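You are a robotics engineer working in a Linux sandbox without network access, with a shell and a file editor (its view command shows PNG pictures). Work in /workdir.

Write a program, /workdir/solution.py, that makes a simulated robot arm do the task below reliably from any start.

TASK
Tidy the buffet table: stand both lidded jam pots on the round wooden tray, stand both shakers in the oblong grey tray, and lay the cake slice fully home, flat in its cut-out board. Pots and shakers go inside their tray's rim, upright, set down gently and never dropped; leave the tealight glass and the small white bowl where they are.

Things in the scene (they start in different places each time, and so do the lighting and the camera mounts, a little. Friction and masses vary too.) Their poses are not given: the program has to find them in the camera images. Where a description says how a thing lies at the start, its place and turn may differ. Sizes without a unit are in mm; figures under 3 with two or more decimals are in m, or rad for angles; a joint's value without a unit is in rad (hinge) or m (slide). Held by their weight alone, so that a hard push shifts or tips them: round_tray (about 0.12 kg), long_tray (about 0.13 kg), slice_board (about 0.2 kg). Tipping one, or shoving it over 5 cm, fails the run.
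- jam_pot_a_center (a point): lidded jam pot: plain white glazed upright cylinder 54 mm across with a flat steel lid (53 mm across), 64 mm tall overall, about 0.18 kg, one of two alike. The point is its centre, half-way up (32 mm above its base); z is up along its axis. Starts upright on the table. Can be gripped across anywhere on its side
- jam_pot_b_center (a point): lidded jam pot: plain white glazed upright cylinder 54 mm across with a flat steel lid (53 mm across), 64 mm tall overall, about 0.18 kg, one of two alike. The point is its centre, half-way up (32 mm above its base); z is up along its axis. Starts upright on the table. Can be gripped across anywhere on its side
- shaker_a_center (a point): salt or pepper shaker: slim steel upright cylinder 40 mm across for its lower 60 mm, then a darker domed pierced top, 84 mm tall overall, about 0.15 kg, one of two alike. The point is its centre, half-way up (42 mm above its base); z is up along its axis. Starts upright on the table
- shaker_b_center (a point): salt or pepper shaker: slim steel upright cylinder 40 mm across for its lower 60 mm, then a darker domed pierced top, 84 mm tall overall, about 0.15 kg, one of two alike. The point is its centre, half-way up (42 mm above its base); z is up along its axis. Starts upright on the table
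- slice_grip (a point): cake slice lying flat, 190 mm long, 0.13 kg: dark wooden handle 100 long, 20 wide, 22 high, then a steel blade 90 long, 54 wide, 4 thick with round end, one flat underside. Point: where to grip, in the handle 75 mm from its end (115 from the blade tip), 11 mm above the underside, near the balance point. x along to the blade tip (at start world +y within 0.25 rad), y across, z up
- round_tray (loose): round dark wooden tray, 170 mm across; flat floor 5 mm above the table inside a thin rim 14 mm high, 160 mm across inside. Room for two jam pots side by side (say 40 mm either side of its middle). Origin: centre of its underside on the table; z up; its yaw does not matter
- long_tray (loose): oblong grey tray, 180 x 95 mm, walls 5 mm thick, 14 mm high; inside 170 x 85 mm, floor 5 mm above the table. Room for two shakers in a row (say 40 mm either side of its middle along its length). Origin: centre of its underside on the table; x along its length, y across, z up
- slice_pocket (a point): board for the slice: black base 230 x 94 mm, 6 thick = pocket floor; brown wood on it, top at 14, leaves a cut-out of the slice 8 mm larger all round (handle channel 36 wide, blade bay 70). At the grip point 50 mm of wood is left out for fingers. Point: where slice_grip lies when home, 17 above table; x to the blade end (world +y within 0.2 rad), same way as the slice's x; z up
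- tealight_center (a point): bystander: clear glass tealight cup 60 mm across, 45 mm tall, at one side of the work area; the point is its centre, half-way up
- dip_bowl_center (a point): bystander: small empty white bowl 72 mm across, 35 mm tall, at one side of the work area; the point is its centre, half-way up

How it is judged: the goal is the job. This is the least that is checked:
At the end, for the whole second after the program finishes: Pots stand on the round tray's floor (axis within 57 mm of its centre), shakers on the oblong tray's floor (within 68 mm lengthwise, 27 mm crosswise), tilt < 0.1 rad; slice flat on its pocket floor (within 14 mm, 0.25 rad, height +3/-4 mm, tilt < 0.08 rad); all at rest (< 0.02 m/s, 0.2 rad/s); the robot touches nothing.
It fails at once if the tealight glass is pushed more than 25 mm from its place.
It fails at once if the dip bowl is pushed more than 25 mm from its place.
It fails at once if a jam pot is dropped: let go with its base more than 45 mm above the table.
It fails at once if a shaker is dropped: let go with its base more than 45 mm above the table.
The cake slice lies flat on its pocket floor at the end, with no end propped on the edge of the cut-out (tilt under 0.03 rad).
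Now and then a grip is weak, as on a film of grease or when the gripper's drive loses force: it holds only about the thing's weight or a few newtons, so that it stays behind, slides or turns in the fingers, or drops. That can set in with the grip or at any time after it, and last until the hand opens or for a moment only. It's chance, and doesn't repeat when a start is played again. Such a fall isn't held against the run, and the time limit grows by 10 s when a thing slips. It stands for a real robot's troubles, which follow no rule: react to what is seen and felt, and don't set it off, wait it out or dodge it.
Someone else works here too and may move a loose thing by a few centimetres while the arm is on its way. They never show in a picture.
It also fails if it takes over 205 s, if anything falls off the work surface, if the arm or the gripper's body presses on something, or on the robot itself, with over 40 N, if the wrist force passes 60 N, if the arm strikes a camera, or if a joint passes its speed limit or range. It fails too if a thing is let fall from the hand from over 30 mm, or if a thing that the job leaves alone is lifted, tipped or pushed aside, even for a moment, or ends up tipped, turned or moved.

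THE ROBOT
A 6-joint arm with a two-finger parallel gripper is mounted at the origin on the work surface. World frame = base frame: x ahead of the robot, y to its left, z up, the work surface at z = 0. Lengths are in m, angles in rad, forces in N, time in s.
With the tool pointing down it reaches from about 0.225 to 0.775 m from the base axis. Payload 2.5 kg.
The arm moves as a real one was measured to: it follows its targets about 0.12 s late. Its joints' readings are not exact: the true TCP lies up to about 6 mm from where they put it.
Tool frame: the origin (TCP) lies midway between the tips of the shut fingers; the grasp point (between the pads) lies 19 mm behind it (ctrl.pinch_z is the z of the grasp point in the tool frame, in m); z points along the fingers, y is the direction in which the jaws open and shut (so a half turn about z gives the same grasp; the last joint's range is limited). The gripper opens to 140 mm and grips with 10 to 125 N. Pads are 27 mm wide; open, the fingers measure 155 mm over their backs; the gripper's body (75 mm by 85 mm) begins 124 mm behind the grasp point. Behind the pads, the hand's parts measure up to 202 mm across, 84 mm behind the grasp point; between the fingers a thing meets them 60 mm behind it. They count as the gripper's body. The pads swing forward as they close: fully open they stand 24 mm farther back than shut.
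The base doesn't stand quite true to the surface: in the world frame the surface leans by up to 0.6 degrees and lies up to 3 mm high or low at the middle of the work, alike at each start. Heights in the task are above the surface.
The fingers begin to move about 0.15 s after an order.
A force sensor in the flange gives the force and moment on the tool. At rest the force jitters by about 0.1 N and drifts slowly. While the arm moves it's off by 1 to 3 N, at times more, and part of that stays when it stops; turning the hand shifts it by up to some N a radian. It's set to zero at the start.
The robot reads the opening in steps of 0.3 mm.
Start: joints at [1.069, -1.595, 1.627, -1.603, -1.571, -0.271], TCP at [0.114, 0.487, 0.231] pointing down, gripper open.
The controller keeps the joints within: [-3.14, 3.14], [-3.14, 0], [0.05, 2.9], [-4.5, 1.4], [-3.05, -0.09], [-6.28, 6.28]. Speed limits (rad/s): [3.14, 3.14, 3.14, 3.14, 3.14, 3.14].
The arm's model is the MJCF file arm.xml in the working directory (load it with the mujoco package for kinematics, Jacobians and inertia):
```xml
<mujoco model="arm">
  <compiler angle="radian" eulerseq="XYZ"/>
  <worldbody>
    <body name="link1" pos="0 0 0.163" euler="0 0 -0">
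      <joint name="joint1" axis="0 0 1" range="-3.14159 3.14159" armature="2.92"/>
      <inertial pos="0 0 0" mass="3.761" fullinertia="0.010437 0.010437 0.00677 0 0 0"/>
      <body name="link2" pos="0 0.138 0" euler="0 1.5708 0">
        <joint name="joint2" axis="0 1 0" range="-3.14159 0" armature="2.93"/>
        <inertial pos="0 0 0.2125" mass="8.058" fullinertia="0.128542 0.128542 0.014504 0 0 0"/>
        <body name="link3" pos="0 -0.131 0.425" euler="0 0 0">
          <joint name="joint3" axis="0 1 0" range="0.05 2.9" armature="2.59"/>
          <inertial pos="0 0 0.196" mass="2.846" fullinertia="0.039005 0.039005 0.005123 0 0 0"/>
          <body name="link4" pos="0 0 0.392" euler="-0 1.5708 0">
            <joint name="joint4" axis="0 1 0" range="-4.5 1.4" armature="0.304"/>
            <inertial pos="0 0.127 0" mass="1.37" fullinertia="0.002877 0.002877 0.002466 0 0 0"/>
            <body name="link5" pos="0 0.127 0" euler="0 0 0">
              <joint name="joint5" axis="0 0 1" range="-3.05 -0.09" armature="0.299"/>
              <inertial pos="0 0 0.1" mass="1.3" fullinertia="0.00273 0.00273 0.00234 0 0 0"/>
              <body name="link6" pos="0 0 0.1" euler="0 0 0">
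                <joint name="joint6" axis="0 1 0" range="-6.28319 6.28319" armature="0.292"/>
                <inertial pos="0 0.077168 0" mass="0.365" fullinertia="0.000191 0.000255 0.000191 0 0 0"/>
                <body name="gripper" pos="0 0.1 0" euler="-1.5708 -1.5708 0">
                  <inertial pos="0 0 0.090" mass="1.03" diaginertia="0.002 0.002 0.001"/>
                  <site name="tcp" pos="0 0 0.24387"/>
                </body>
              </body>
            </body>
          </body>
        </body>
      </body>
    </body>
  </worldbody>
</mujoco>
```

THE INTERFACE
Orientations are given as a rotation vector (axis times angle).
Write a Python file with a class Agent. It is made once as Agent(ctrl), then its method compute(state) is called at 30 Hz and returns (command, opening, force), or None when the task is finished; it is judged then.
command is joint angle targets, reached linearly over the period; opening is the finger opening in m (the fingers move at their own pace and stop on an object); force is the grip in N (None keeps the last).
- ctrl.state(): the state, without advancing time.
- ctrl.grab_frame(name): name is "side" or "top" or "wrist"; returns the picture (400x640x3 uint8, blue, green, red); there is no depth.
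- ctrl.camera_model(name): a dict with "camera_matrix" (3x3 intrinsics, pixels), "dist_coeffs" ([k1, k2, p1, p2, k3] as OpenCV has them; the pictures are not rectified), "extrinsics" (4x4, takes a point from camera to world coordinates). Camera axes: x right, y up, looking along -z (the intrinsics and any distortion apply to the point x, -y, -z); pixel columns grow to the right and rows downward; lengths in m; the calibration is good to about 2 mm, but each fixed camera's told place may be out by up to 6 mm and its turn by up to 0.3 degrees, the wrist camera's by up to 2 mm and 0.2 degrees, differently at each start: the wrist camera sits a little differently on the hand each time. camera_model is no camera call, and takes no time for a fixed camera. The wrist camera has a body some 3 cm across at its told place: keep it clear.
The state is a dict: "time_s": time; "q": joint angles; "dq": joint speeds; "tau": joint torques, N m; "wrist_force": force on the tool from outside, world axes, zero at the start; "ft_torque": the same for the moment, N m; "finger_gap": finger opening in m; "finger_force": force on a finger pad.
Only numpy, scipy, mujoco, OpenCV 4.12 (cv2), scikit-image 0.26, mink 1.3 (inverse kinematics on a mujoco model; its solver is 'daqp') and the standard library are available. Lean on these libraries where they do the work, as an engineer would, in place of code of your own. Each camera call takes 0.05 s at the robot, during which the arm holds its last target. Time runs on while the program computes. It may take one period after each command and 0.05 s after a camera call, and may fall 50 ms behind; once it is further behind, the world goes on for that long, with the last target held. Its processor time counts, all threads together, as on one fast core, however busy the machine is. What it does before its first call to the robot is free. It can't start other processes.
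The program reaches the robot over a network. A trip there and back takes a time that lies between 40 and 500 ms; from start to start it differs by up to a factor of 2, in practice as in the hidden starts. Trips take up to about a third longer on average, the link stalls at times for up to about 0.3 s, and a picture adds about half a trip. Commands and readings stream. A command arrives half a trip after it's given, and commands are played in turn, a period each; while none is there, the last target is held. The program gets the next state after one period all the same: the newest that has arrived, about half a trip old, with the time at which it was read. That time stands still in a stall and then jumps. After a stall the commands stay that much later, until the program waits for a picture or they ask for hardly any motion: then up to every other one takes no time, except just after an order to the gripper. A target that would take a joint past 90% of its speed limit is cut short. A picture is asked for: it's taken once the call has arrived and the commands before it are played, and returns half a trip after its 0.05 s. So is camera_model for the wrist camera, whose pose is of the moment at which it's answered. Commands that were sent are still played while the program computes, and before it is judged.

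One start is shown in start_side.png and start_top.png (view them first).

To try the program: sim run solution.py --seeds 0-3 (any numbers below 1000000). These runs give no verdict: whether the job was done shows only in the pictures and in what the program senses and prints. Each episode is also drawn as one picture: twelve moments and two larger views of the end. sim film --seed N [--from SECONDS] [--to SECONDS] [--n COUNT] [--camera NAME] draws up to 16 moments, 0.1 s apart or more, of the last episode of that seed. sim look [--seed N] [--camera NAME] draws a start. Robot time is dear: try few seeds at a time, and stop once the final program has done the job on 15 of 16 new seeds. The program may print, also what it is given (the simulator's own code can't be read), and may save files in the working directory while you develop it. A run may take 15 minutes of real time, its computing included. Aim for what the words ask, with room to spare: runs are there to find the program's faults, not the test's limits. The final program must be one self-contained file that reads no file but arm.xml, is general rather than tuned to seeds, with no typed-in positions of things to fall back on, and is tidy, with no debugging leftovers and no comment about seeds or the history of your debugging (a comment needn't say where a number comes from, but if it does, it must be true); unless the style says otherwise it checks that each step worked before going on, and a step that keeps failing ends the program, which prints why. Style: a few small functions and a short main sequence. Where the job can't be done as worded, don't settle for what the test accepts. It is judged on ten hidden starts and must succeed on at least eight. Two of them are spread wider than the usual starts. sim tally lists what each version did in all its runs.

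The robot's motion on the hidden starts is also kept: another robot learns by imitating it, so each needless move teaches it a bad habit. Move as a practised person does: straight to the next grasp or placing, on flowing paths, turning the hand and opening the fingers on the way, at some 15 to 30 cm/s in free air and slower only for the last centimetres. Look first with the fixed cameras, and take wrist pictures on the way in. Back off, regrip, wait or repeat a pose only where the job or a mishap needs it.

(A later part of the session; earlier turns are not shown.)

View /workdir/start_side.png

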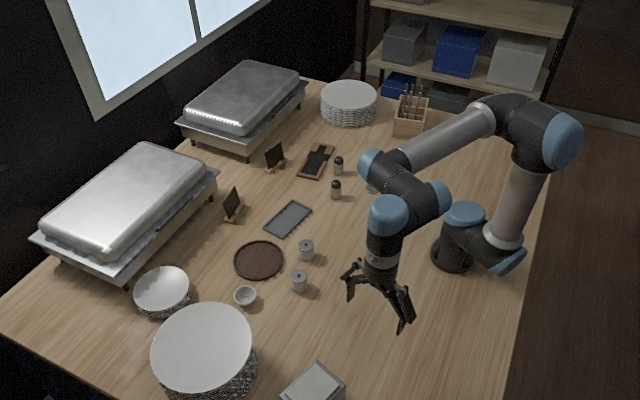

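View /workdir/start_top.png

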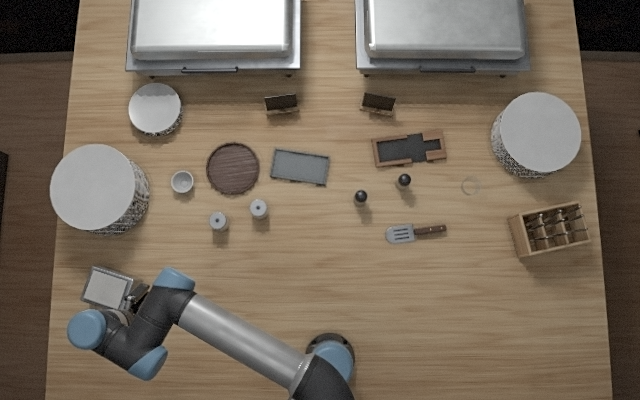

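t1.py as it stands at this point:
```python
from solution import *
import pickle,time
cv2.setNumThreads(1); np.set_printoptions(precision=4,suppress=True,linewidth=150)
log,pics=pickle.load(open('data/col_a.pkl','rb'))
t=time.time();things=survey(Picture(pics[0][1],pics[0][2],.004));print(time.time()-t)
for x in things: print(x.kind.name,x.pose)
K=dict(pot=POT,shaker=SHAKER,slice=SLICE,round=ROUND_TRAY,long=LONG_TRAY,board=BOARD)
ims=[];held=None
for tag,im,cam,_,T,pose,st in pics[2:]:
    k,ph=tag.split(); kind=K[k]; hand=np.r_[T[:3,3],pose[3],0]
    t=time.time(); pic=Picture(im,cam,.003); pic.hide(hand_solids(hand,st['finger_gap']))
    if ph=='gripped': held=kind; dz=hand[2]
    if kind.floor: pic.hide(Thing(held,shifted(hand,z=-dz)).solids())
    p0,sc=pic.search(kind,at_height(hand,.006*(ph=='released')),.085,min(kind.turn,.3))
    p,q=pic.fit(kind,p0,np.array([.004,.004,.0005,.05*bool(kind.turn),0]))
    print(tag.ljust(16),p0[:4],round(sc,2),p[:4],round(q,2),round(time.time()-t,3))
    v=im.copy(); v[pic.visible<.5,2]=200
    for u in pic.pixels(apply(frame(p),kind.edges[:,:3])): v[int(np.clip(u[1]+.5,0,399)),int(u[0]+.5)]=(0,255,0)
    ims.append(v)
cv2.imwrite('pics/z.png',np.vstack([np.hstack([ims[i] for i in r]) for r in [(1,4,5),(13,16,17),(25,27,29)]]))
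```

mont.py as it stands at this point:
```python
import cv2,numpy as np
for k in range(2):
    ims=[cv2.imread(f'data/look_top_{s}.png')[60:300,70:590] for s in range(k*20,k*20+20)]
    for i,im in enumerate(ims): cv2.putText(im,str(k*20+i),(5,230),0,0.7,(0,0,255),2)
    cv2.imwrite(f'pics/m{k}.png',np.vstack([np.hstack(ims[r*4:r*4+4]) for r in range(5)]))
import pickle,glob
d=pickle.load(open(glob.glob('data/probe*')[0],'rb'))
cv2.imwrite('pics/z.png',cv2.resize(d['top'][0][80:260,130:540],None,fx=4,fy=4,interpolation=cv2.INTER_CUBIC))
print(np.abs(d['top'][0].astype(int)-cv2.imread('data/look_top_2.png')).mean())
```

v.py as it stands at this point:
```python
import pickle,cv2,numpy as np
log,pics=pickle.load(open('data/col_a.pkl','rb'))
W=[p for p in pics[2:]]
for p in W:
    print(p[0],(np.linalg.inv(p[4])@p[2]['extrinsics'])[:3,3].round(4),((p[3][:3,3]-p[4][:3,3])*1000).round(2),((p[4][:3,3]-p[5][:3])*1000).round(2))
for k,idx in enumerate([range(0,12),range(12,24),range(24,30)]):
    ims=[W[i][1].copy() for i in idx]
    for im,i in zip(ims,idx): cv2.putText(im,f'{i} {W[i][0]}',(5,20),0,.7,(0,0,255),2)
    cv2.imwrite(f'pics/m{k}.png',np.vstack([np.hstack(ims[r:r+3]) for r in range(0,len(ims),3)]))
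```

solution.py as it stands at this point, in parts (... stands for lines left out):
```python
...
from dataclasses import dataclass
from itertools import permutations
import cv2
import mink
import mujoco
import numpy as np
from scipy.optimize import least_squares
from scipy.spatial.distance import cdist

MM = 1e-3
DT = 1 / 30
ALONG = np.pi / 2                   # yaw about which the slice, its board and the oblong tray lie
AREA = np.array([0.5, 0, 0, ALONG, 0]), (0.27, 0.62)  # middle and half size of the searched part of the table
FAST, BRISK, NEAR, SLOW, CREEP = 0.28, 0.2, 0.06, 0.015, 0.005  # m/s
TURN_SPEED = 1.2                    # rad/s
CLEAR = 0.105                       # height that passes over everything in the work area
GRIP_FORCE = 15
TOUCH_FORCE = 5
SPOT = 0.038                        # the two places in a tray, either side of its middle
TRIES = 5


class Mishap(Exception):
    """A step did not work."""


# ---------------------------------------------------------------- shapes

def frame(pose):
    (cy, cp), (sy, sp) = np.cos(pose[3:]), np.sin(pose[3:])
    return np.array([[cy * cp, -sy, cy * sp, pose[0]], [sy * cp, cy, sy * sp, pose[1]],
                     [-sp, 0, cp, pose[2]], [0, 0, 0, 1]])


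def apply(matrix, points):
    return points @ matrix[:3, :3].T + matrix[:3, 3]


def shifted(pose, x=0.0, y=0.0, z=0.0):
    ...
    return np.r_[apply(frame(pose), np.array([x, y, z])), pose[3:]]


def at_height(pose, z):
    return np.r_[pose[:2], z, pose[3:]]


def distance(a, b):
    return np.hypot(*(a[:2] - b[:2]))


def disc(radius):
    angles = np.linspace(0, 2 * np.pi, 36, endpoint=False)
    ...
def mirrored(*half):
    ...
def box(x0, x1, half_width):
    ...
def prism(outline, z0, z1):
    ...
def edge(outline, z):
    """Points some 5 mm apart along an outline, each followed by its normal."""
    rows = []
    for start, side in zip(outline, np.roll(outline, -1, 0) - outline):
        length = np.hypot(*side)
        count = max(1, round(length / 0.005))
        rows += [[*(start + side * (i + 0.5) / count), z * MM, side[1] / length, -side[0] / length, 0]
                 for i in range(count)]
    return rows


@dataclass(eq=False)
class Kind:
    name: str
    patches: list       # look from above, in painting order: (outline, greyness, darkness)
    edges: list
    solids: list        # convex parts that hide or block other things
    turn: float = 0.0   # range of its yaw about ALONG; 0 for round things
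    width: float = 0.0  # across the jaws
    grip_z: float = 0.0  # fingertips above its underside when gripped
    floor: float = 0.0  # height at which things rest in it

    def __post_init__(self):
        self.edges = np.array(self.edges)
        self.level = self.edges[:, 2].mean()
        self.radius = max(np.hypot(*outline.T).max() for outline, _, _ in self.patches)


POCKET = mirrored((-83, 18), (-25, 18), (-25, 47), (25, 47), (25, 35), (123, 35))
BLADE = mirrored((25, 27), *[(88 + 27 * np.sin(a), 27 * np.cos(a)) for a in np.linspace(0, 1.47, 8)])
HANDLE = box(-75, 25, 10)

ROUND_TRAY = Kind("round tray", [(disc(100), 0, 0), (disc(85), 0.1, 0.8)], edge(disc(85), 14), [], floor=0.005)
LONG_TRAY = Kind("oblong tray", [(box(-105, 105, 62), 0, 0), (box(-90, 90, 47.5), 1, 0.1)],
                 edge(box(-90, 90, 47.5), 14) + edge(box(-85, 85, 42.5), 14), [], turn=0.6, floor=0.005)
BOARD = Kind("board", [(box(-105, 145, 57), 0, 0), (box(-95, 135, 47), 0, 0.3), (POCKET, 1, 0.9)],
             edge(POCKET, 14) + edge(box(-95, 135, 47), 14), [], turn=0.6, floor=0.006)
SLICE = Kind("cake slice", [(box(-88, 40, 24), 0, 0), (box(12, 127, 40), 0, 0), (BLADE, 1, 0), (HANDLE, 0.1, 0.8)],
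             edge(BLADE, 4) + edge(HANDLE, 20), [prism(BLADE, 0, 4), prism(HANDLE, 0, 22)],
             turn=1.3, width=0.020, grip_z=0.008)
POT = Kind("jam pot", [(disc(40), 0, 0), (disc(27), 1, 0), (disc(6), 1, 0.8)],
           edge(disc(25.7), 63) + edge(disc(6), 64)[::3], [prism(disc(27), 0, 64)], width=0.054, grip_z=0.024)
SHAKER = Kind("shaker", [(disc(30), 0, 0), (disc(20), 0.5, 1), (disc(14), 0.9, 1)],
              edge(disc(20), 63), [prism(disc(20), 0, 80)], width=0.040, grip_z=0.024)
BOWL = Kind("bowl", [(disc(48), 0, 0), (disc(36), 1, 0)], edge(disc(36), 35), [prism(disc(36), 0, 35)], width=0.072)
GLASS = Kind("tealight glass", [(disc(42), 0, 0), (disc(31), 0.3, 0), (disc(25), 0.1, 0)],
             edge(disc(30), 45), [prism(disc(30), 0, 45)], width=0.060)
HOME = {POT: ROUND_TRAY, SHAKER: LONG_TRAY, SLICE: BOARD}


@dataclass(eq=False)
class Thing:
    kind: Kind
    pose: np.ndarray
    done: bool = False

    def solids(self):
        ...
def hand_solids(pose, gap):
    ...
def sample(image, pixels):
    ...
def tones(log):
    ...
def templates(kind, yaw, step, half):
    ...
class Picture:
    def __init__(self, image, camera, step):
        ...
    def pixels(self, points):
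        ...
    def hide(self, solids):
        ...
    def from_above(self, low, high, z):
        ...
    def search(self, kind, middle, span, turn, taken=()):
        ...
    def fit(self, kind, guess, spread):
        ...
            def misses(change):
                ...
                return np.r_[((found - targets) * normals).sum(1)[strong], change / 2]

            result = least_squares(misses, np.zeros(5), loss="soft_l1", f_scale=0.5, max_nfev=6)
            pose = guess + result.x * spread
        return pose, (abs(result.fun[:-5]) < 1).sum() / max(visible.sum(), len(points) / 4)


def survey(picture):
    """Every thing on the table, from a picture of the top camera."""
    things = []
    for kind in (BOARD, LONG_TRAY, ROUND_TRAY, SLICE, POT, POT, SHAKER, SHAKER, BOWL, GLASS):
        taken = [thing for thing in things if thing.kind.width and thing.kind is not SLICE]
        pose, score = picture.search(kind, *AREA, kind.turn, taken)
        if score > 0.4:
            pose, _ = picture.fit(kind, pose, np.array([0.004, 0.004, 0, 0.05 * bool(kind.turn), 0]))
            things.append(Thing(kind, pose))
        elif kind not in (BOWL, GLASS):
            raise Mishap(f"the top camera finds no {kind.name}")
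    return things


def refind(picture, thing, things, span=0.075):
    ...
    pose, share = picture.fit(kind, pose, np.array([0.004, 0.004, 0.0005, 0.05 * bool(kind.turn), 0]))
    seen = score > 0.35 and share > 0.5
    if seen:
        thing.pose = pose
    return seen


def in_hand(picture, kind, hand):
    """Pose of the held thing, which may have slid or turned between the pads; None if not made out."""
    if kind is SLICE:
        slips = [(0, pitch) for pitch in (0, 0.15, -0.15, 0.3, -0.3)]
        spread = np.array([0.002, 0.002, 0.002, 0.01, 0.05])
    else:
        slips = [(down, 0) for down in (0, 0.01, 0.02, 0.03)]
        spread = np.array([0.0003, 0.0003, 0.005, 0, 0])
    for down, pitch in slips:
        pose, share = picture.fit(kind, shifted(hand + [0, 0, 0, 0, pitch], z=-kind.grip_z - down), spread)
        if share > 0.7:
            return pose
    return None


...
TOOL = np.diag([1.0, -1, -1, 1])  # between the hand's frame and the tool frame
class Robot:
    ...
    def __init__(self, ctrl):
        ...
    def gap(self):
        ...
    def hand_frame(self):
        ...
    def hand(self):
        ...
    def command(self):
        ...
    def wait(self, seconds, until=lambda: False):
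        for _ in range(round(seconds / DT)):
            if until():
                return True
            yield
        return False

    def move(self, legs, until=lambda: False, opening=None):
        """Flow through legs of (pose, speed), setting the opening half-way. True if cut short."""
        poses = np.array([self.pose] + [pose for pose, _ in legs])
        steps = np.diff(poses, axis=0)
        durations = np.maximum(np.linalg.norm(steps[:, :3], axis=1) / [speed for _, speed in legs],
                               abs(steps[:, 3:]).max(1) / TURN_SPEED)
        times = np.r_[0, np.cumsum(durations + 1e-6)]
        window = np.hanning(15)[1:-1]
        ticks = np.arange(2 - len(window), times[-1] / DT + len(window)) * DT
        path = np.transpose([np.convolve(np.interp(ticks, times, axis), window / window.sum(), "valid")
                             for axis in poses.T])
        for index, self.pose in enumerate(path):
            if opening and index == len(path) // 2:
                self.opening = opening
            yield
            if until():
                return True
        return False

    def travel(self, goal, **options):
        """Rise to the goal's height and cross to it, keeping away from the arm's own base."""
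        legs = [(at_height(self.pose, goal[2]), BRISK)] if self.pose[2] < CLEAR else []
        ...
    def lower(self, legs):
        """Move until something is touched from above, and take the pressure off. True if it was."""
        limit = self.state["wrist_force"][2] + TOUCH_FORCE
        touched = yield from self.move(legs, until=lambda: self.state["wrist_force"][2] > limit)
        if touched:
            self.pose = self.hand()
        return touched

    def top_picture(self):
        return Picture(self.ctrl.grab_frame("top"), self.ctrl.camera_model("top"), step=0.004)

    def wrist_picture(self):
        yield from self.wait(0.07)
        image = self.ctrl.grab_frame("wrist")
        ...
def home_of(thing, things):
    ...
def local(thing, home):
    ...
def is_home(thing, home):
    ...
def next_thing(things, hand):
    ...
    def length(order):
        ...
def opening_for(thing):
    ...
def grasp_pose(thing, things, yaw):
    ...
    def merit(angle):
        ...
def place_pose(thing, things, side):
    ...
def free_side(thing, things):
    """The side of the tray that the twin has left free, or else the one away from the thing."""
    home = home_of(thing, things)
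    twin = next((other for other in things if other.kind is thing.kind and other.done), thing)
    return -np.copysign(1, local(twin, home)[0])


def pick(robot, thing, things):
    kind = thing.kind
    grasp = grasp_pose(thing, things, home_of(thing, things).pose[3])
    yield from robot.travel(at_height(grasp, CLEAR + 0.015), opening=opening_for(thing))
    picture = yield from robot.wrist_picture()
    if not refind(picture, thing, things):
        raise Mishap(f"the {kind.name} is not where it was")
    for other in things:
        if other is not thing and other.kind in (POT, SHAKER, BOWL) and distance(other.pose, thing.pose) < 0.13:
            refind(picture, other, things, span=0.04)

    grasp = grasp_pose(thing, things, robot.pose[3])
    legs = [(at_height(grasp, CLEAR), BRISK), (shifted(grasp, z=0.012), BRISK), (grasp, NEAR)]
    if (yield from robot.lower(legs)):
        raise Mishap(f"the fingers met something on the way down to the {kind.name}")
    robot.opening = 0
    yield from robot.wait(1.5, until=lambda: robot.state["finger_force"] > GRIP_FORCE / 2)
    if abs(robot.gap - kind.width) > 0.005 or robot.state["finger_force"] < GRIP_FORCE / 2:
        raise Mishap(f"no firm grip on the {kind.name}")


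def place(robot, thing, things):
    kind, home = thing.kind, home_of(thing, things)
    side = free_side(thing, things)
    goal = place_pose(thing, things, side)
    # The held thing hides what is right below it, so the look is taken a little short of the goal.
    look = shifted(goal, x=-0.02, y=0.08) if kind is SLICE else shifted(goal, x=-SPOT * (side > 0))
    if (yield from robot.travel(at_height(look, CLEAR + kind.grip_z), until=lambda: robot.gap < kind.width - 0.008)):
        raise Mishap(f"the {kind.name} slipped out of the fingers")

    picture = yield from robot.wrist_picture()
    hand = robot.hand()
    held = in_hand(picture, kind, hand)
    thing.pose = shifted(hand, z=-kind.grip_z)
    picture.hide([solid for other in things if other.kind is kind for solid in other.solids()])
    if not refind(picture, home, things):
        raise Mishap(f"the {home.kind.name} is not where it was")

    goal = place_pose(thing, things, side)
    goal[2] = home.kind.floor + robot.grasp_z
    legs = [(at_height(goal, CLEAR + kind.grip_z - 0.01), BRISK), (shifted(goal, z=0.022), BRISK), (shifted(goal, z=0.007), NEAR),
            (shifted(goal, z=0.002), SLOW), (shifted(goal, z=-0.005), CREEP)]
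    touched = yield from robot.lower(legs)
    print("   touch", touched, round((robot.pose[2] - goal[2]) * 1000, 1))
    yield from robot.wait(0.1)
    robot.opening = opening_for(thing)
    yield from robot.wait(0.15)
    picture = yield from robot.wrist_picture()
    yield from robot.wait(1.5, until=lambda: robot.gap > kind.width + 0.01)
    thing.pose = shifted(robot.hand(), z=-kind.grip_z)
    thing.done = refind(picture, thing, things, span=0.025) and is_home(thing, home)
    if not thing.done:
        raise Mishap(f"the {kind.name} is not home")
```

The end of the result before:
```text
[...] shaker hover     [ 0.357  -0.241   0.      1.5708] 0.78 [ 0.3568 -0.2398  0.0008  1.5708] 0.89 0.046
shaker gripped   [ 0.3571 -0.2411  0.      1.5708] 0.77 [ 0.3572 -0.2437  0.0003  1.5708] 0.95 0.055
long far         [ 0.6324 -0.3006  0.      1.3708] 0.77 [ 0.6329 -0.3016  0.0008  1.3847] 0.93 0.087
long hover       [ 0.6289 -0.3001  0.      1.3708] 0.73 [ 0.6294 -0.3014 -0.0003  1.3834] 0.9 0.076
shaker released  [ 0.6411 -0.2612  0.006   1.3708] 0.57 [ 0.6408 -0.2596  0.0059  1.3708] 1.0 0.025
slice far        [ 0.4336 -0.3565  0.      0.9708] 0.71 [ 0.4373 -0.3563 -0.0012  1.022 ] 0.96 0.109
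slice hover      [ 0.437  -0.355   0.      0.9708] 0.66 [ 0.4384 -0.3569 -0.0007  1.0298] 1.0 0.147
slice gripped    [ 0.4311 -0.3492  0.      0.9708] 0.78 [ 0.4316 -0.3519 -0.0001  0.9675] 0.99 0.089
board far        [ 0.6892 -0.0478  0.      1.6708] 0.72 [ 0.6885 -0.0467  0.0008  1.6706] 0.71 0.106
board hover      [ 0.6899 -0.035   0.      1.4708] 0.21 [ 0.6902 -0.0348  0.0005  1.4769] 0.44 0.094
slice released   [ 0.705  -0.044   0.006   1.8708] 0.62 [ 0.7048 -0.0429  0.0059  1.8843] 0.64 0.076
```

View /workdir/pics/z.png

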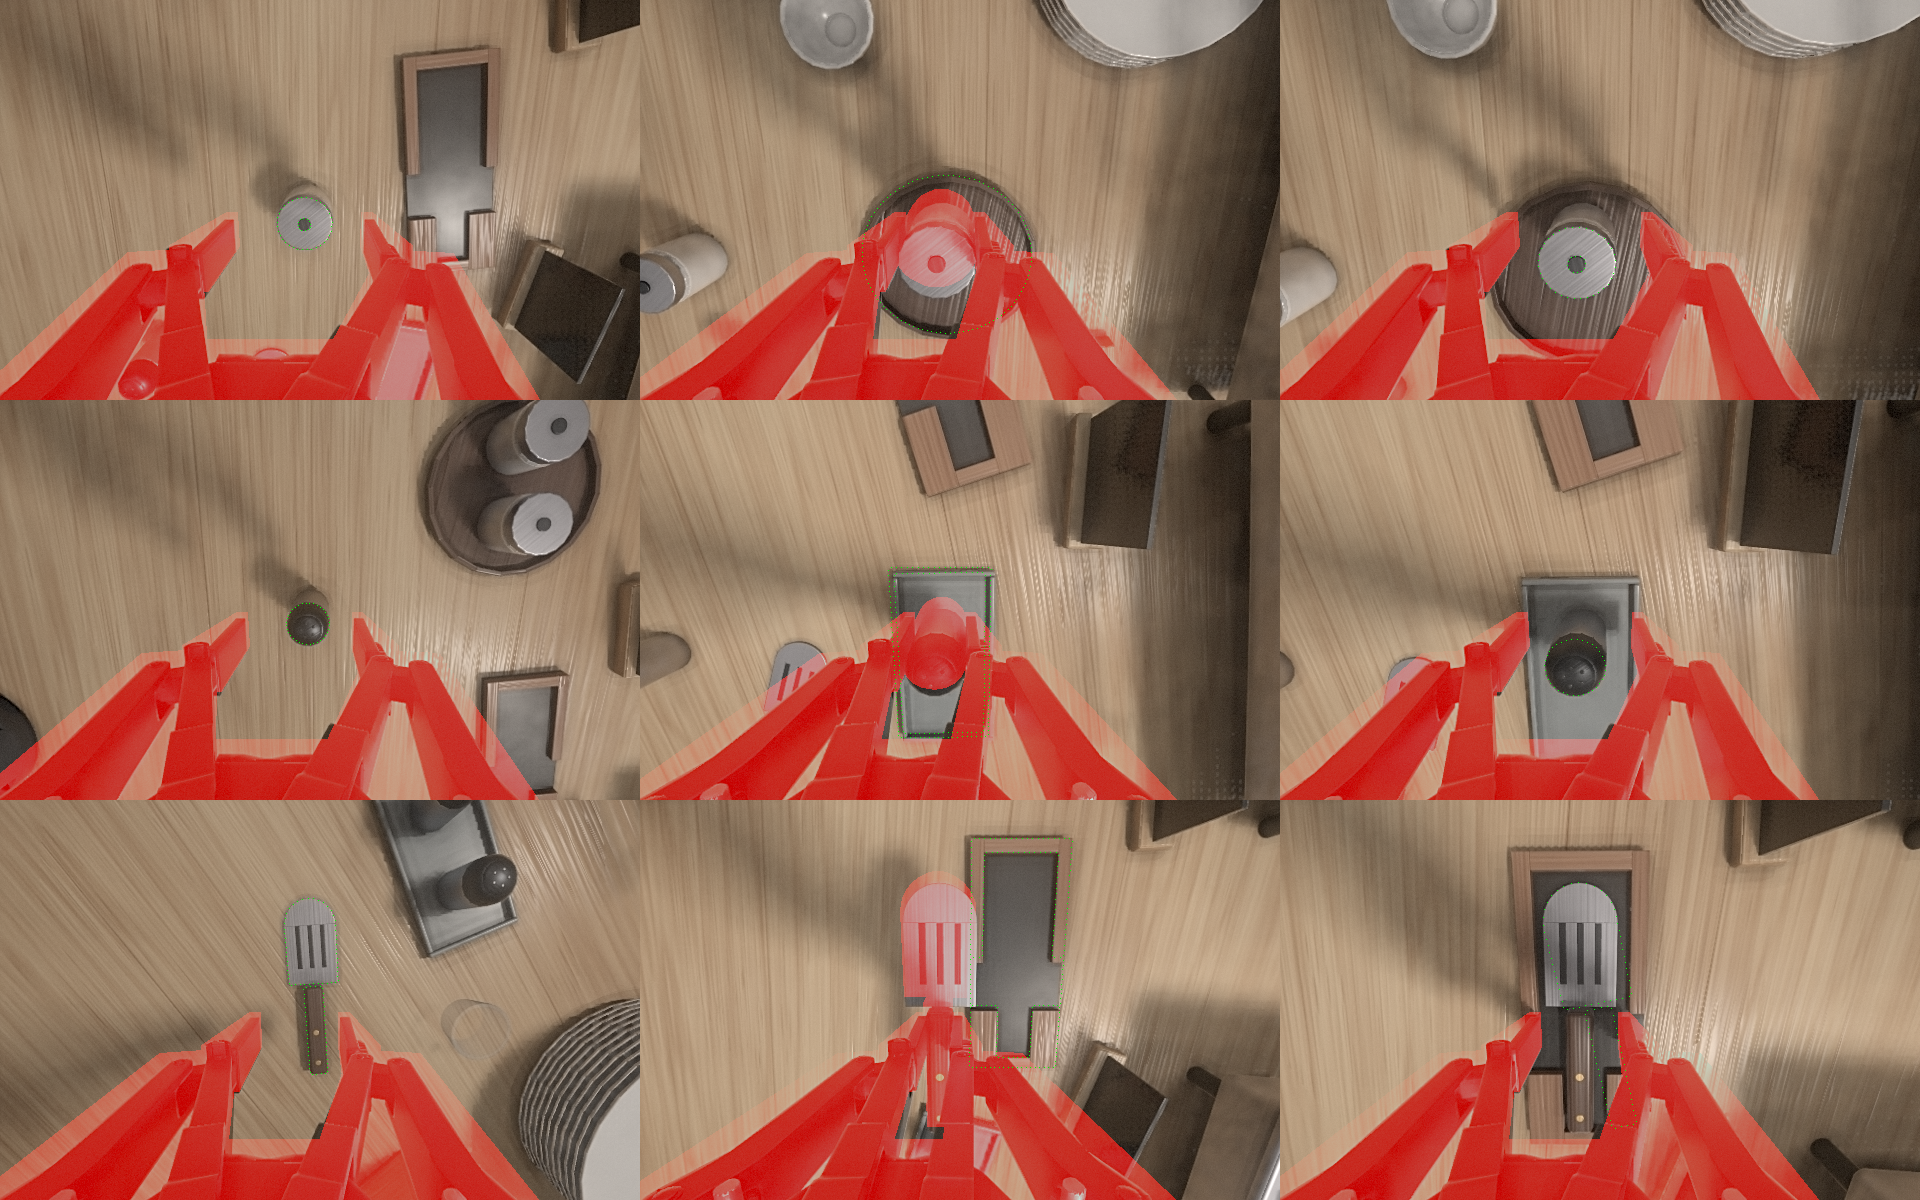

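```bash
cd /workdir; python - <<'E'
s=open('solution.py').read()
s=s.replace('''def distance(a, b):''','''def raised(pose, z):
    return at_height(pose, pose[2] + z)


def distance(a, b):''')
s=s.replace('''edge(disc(85), 14), [], floor''','''edge(disc(85), 14) + edge(disc(80), 14)[::2],
                  [], floor''')
s=s.replace('''[(box(-88, 40, 24), 0, 0), (box(12, 127, 40), 0, 0), (BLADE, 1, 0), (HANDLE, 0.1, 0.8)],''','''[(BLADE, 1, 0), (HANDLE, 0.1, 0.8)],''')
s=s.replace('''    done: bool = False
''','''    done: bool = False
    mishaps: int = 0
''')
s=s.replace('''    """A step did not work."""
''','''    """A step did not work."""


class Lost(Mishap):
    """A thing is not where it was thought to be."""

    def __init__(self, thing):
        super().__init__(f"the {thing.kind.name} is not where it was")
        self.thing = thing
''')
a=s.index('def survey'); b=s.index('def in_hand')
s=s[:a]+'''def locate(picture, thing, things, span, turn):
    """Update a thing's pose from a picture. False if it is not seen within span and turn of it."""
    kind = thing.kind
    taken = [other for other in things if other is not thing and other.kind is kind]
    pose, score = picture.search(kind, thing.pose, span, turn if kind.turn else 0, taken)
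    pose, share = picture.fit(kind, pose, np.array([0.004, 0.004, 0, 0.05 if kind.turn else 0, 0]))
    seen = score > 0.4 and share > 0.4
    if seen:
        thing.pose = pose
    return seen


def survey(picture):
    """Every thing on the table, from a picture of the top camera."""
    things = []
    for kind in (BOARD, LONG_TRAY, ROUND_TRAY, SLICE, POT, POT, SHAKER, SHAKER, BOWL, GLASS):
        thing = Thing(kind, MIDDLE)
        if locate(picture, thing, things, SPAN, kind.turn):
            things.append(thing)
            picture.hide(thing.solids())
        elif kind not in (BOWL, GLASS):
            raise Mishap(f"the top camera finds no {kind.name}")
    return things


'''+s[b:]
s=s.replace("AREA = np.array([0.5, 0, 0, ALONG, 0]), (0.27, 0.62)  # middle and half size of the searched part of the table","MIDDLE = np.array([0.5, 0, 0, ALONG, 0])  # middle of the searched part of the table\nSPAN = np.array([0.27, 0.62])       # and its half size")
s=s.replace('''    def move(self, legs, until=lambda: False, opening=None):''','''    def move(self, legs, until=lambda: False, opening=None, brake=(0.9, 0.7, 0.5, 0.3, 0.1)):''')
s=s.replace('''            if until():
                return True
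        return False

    def travel''','''            if until():
                for share in brake:
                    self.pose = self.pose + share * (path[index] - path[max(index - 1, 0)])
                    yield
                return True
        return False

    def travel''')
s=s.replace("until=lambda: self.state[\"wrist_force\"][2] > limit)","until=lambda: self.state[\"wrist_force\"][2] > limit, brake=())")
s=s.replace('''    def top_picture''','''    def grip(self):
        """Shut the fingers. True once they press firmly."""
        self.opening = 0
        return (yield from self.wait(1.2, until=lambda: self.state["finger_force"] > GRIP_FORCE * 0.7))

    def spread(self, opening):
        self.opening = opening
        yield from self.wait(1.5, until=lambda: self.gap > opening - 0.012)

    def holds(self, kind):
        return self.opening == 0 and abs(self.gap - kind.width) < 0.007

    def top_picture''')
a=s.index('def pick(')
s=s[:a]+'''def pick(robot, thing, things):
    kind = thing.kind
    grasp = grasp_pose(thing, things, home_of(thing, things).pose[3])
    yield from robot.travel(at_height(grasp, CLEAR + 0.015), opening=opening_for(thing))
    picture = yield from robot.wrist_picture()
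    if not locate(picture, thing, things, *((0.13, 0.9) if thing.mishaps else (0.075, 0.4))):
        raise Lost(thing)
    for other in things:
        if other is not thing and other.kind in (POT, SHAKER, BOWL) and distance(other.pose, thing.pose) < 0.13:
            locate(picture, other, things, 0.05, 0)

    grasp = grasp_pose(thing, things, robot.pose[3])
    if (yield from robot.lower([(at_height(grasp, CLEAR), BRISK), (raised(grasp, 0.012), BRISK), (grasp, NEAR)])):
        raise Mishap(f"the fingers met something on the way down to the {kind.name}")
    if not ((yield from robot.grip()) and robot.holds(kind)):
        yield from robot.spread(opening_for(thing))
        raise Mishap(f"no firm grip on the {kind.name}")


def carry(robot, thing, things, side):
    """Bring a held thing over its home and look at both. Returns its pose relative to the hand, if seen."""
    kind, home = thing.kind, home_of(thing, things)
    goal = place_pose(thing, things, side)
    # The held thing hides what is right below it, so the look is taken a little short of the goal.
    look = shifted(goal, x=-0.02, y=0.08) if kind is SLICE else shifted(goal, x=-SPOT * (side > 0))

    def slipped():
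        thing.pose = at_height(robot.hand(), 0)
        return not robot.holds(kind)

    if not (yield from robot.travel(at_height(look, CLEAR + kind.grip_z), until=slipped)):
        picture = yield from robot.wrist_picture()
    if not robot.holds(kind):
        yield from robot.spread(opening_for(thing))
        raise Mishap(f"the {kind.name} slipped out of the fingers")
    hand = robot.hand()
    held = in_hand(picture, kind, hand)
    thing.pose = raised(hand, -kind.grip_z) if held is None else held
    picture.hide([solid for other in things if other.kind is kind for solid in other.solids()])
    if not locate(picture, home, things, 0.075, 0.3):
        raise Lost(home)
    return None if held is None else np.r_[apply(np.linalg.inv(frame(hand)), held[:3]), held[3:] - hand[3:]]


def set_down(robot, thing, goal, held):
    """Lower a thing by touch until it rests at goal, with more care if it has moved in the fingers."""
    kind = thing.kind
    as_gripped = held is not None and abs(held[2] + kind.grip_z) < 0.005 and abs(held[4]) < 0.06
    if held is None:
        held, doubt = np.array([0, 0, -kind.grip_z, 0, 0]), 0.03
    elif as_gripped:
        held, doubt = np.r_[held[:2], -kind.grip_z, held[3], 0], 0.008 * bool(thing.mishaps)
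    else:
        doubt = 0.01
    hand = shifted(goal - np.r_[0, 0, 0, held[3:]], *-held[:3])
    legs = [(at_height(hand, robot.pose[2] - 0.005), BRISK), (raised(hand, doubt + 0.02), BRISK),
            (raised(hand, doubt + 0.007), NEAR), (raised(hand, 0.002), SLOW), (raised(hand, -0.005), CREEP)]
    yield from robot.lower(legs)
    if robot.pose[2] - hand[2] > doubt + 0.006:
        raise Mishap(f"the {kind.name} came to rest too high")
    thing.pose = at_height(shifted(robot.pose, *held[:3]), goal[2]) + np.r_[0, 0, 0, held[3], -robot.pose[4]]


def release(robot, thing, things):
    """Let go, and check with a picture taken as the fingers open that the thing is home."""
    home = home_of(thing, things)
    yield from robot.wait(0.07)
    robot.opening = opening_for(thing)
    yield from robot.wait(0.15)
    picture = yield from robot.wrist_picture()
    yield from robot.spread(opening_for(thing))
    thing.done = locate(picture, thing, things, 0.02, 0.1) and is_home(thing, home)
    if not thing.done:
        raise Mishap(f"the {thing.kind.name} is not home")


def find_again(robot, thing, things):
    """Take the arm out of the top camera's view and search the whole table for one thing."""
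    yield from robot.travel(robot.start)
    thing.pose = MIDDLE
    if not locate(robot.top_picture(), thing, things, SPAN, 2 * thing.kind.turn):
        raise Mishap(f"the top camera finds no {thing.kind.name}")


def put_away(robot, thing, things):
    while not thing.done:
        try:
            if not robot.holds(thing.kind):
                yield from pick(robot, thing, things)
            side = free_side(thing, things)
            held = yield from carry(robot, thing, things, side)
            yield from set_down(robot, thing, place_pose(thing, things, side), held)
            yield from release(robot, thing, things)
        except Mishap as mishap:
            print(f"{robot.state['time_s']:.1f} s: {mishap}")
            thing.mishaps += 1
            if thing.mishaps == TRIES:
                raise Mishap(f"{TRIES} tries at the {thing.kind.name} have failed") from mishap
            if isinstance(mishap, Lost):
                yield from find_again(robot, mishap.thing, things)


def tidy_table(robot):
    things = survey(robot.top_picture())
    while thing := next_thing(things, robot.pose):
        yield from put_away(robot, thing, things)
    yield from robot.move([(at_height(robot.pose, CLEAR), BRISK)])


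class Agent:
    def __init__(self, ctrl):
        cv2.setNumThreads(1)
        self.robot = Robot(ctrl)
        self.job = tidy_table(self.robot)

    def compute(self, state):
        self.robot.state = state
        try:
            next(self.job)
        except StopIteration:
            return None
        except Mishap as mishap:
            print(f"Stopped: {mishap}")
            return None
        return self.robot.command()
'''
open('solution.py','w').write(s)
E
cat > hooks.py <<'E'


# ---- development hooks
import pickle, time, os
np.set_printoptions(precision=4,suppress=True,linewidth=170)
LOG=[];PICS=[];TAG=['start'];RID=[None];RB=[None]
def T(): return '%5.1f'%RB[0].state['time_s'] if RB[0] else '    0'
def dump(): 
    with open(RID[0],'ab') as f: pickle.dump((LOG[:],PICS[:]),f)
    LOG.clear();PICS.clear()
_pi=Picture.__init__
def pi(self,image,camera,*a,**k):
    _pi(self,image,camera,*a,**k); r=RB[0]; PICS.append((TAG[0],image,camera,r.hand(),r.state)); self.idx=pi.n; pi.n+=1; dump()
pi.n=0; Picture.__init__=pi
_s=Picture.search;_f=Picture.fit;LAST={}
def s_(self,*a,**k): r=_s(self,*a,**k); LAST['s']=r[1]; return r
def f_(self,*a,**k): r=_f(self,*a,**k); LAST['f']=r[1]; return r
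Picture.search=s_;Picture.fit=f_
_loc=locate
def locate(picture,thing,*a,**k):
    p=thing.pose.copy(); r=_loc(picture,thing,*a,**k); d=thing.pose-p
    if picture.idx and (VERB or not r or min(LAST['s']-.1,LAST['f']-.15)<.42 or np.hypot(*d[:2])>.02) or (not picture.idx and (VERB or not r)): print(T(),'#%d'%picture.idx,TAG[0],thing.kind.name,r,'s%.2f f%.2f'%(LAST['s'],LAST['f']),thing.pose[[0,1,3,4]],'d',(d[:2]*1000).round(1),d[3].round(2))
    return r
VERB=VERBOSE
def wrap(name):
    g=globals()[name]
    def w(robot,*a,**k):
        TAG[0]=name
        try: return (yield from g(robot,*a,**k))
        finally:
            if name=='set_down':
                h=a[2]; print(T(),'  down',a[0].kind.name,'held',None if h is None else np.r_[h[:2]*1000,(h[2]+a[0].kind.grip_z)*1000,h[3:]].round(2),'dz %.1f'%((robot.pose[2]-a[1][2]-a[0].kind.grip_z)*1000))
    globals()[name]=w
for n in ['pick','carry','set_down','release','find_again','stand_up']:
    if n in globals(): wrap(n)
_A=Agent
class Agent(_A):
    def __init__(s,ctrl):
        RID[0]='data/run_%d.pkl'%(time.time()*100%1e8); print(RID[0]); super().__init__(ctrl); RB[0]=s.robot
    def compute(s,st):
        r=super().compute(st); b=s.robot; LOG.append((TAG[0],st,b.pose.copy(),b.hand(),b.opening))
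        if r is None or len(LOG)>15: dump()
        return r
E
cat > mk.sh <<'E'
(cat solution.py; echo "VERBOSE=${1:-0}"; cat hooks.py) > dev.py
E
cat > t3.py <<'E'
from solution import *
import solution,pickle,glob,time,sys
from multiprocessing import Pool
cv2.setNumThreads(1)
cam=pickle.load(open(glob.glob('data/probe*')[0],'rb'))['top'][1]
_s=Picture.search;_f=Picture.fit;L=[]
def s_(self,k,*a): r=_s(self,k,*a); L.append([r[1],0]); return r
def f_(self,*a): r=_f(self,*a); L[-1][1]=r[1]; return r
Picture.search=s_;Picture.fit=f_
def one(s):
    L.clear(); im=cv2.imread(f'data/look_top_{s}.png'); t=time.process_time(); pic=Picture(im,cam,.004)
    try: th=survey(pic)
    except Mishap as m: print(s,m,L[-1]); th=[]
    t=time.process_time()-t
    for x in th:
        for u in pic.pixels(apply(frame(x.pose),x.kind.edges[::3,:3])): cv2.circle(im,tuple(np.int32(u+.5)),0,{POT:(255,0,0),SHAKER:(0,0,255),GLASS:(255,0,255)}.get(x.kind,(0,255,0)))
    cv2.putText(im,str(s),(100,260),0,.7,(0,0,255),2)
    return im[95:275,95:545],(L+[[0,0]]*10)[:10],t
a,b=map(int,sys.argv[1:3])
R=Pool(4).map(one,range(a,b))
A=np.array([r[1] for r in R]); print(np.mean([r[2] for r in R]))
for i,n in enumerate('board long round slice pot pot shaker shaker bowl glass'.split()): print(n,np.sort(A[:,i,0])[:5].round(2),a+np.argsort(A[:,i,0])[:5],np.sort(A[:,i,1])[:5].round(2),a+np.argsort(A[:,i,1])[:5])
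for k in range((b-a)//40): cv2.imwrite(f'pics/m{k}.png',np.vstack([np.hstack([r[0] for r in R[k*40+j*5:k*40+j*5+5]]) for j in range(8)]))
E
OMP_NUM_THREADS=1 python t3.py 0 120; python t1.py | grep -E "slice|round"
```

View /workdir/pics/m1.png

```text
1.4684474313416667
board [0.52 0.59 0.6  0.6  0.61] [ 71  35 100  90  66] [0.67 0.75 0.79 0.81 0.82] [  3  63  39 115  10]
long [0.62 0.64 0.65 0.65 0.66] [100  54  35  31  57] [0.74 0.75 0.75 0.75 0.76] [ 40  64 103  77  56]
round [0.47 0.55 0.6  0.62 0.63] [93 48 72 23 27] [0.73 0.76 0.77 0.77 0.77] [35 18 94 51 81]
slice [0.66 0.7  0.7  0.7  0.71] [100  79  72  17  35] [0.72 0.73 0.74 0.75 0.78] [65 82 84 73 41]
pot [0.61 0.63 0.65 0.66 0.66] [ 79 100  17  63  72] [0.77 0.77 0.81 0.83 0.83] [20 52 35  4 10]
pot [0.54 0.54 0.58 0.59 0.59] [ 71  79 116  26  41] [0.71 0.73 0.75 0.77 0.77] [24 52 57 71 77]
shaker [0.7  0.7  0.71 0.71 0.71] [34 25 70 38 86] [0.86 0.89 0.89 0.92 0.92] [103   3  47  31  45]
shaker [0.55 0.58 0.67 0.67 0.68] [ 71  41 100  20  34] [0.83 0.83 0.86 0.89 0.89] [ 50 111 114   5   8]
bowl [0.55 0.59 0.63 0.67 0.67] [62 58 74 25 46] [0.72 0.72 0.75 0.75 0.78] [ 38 105  22  25  79]
glass [0.58 0.59 0.61 0.62 0.62] [ 14  84  95 119  23] [0.5  0.5  0.53 0.53 0.56] [28 54 85 92 99]
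round tray [0.6207 0.3033 0.     1.5708 0.    ]
cake slice [ 0.433  -0.3412  0.      0.9027  0.    ]
round far        [0.6289 0.302  0.     1.5708] 0.56 [0.6279 0.2996 0.0011 1.5708] 0.69 0.038
round hover      [0.6269 0.299  0.     1.5708] 0.41 [ 0.6265  0.2981 -0.0007  1.5708] 0.72 0.035
round far        [0.6318 0.297  0.     1.5708] 0.46 [ 0.6313  0.2956 -0.0029  1.5708] 0.78 0.038
round hover      [0.6268 0.297  0.     1.5708] 0.66 [ 0.6267  0.2977 -0.0004  1.5708] 0.59 0.035
slice far        [ 0.4336 -0.3535  0.      0.9708] 0.71 [ 0.4342 -0.3543 -0.0002  0.9758] 0.76 0.081
slice hover      [ 0.437  -0.355   0.      0.9708] 0.66 [ 0.4384 -0.3569 -0.0007  1.0298] 1.0 0.09
slice gripped    [ 0.4281 -0.3492  0.      0.8708] 0.77 [ 0.4277 -0.3493 -0.0004  0.8956] 0.63 0.082
slice released   [ 0.687  -0.047   0.006   1.6708] 0.59 [ 0.6866 -0.0473  0.0082  1.6661] 0.95 0.082
```

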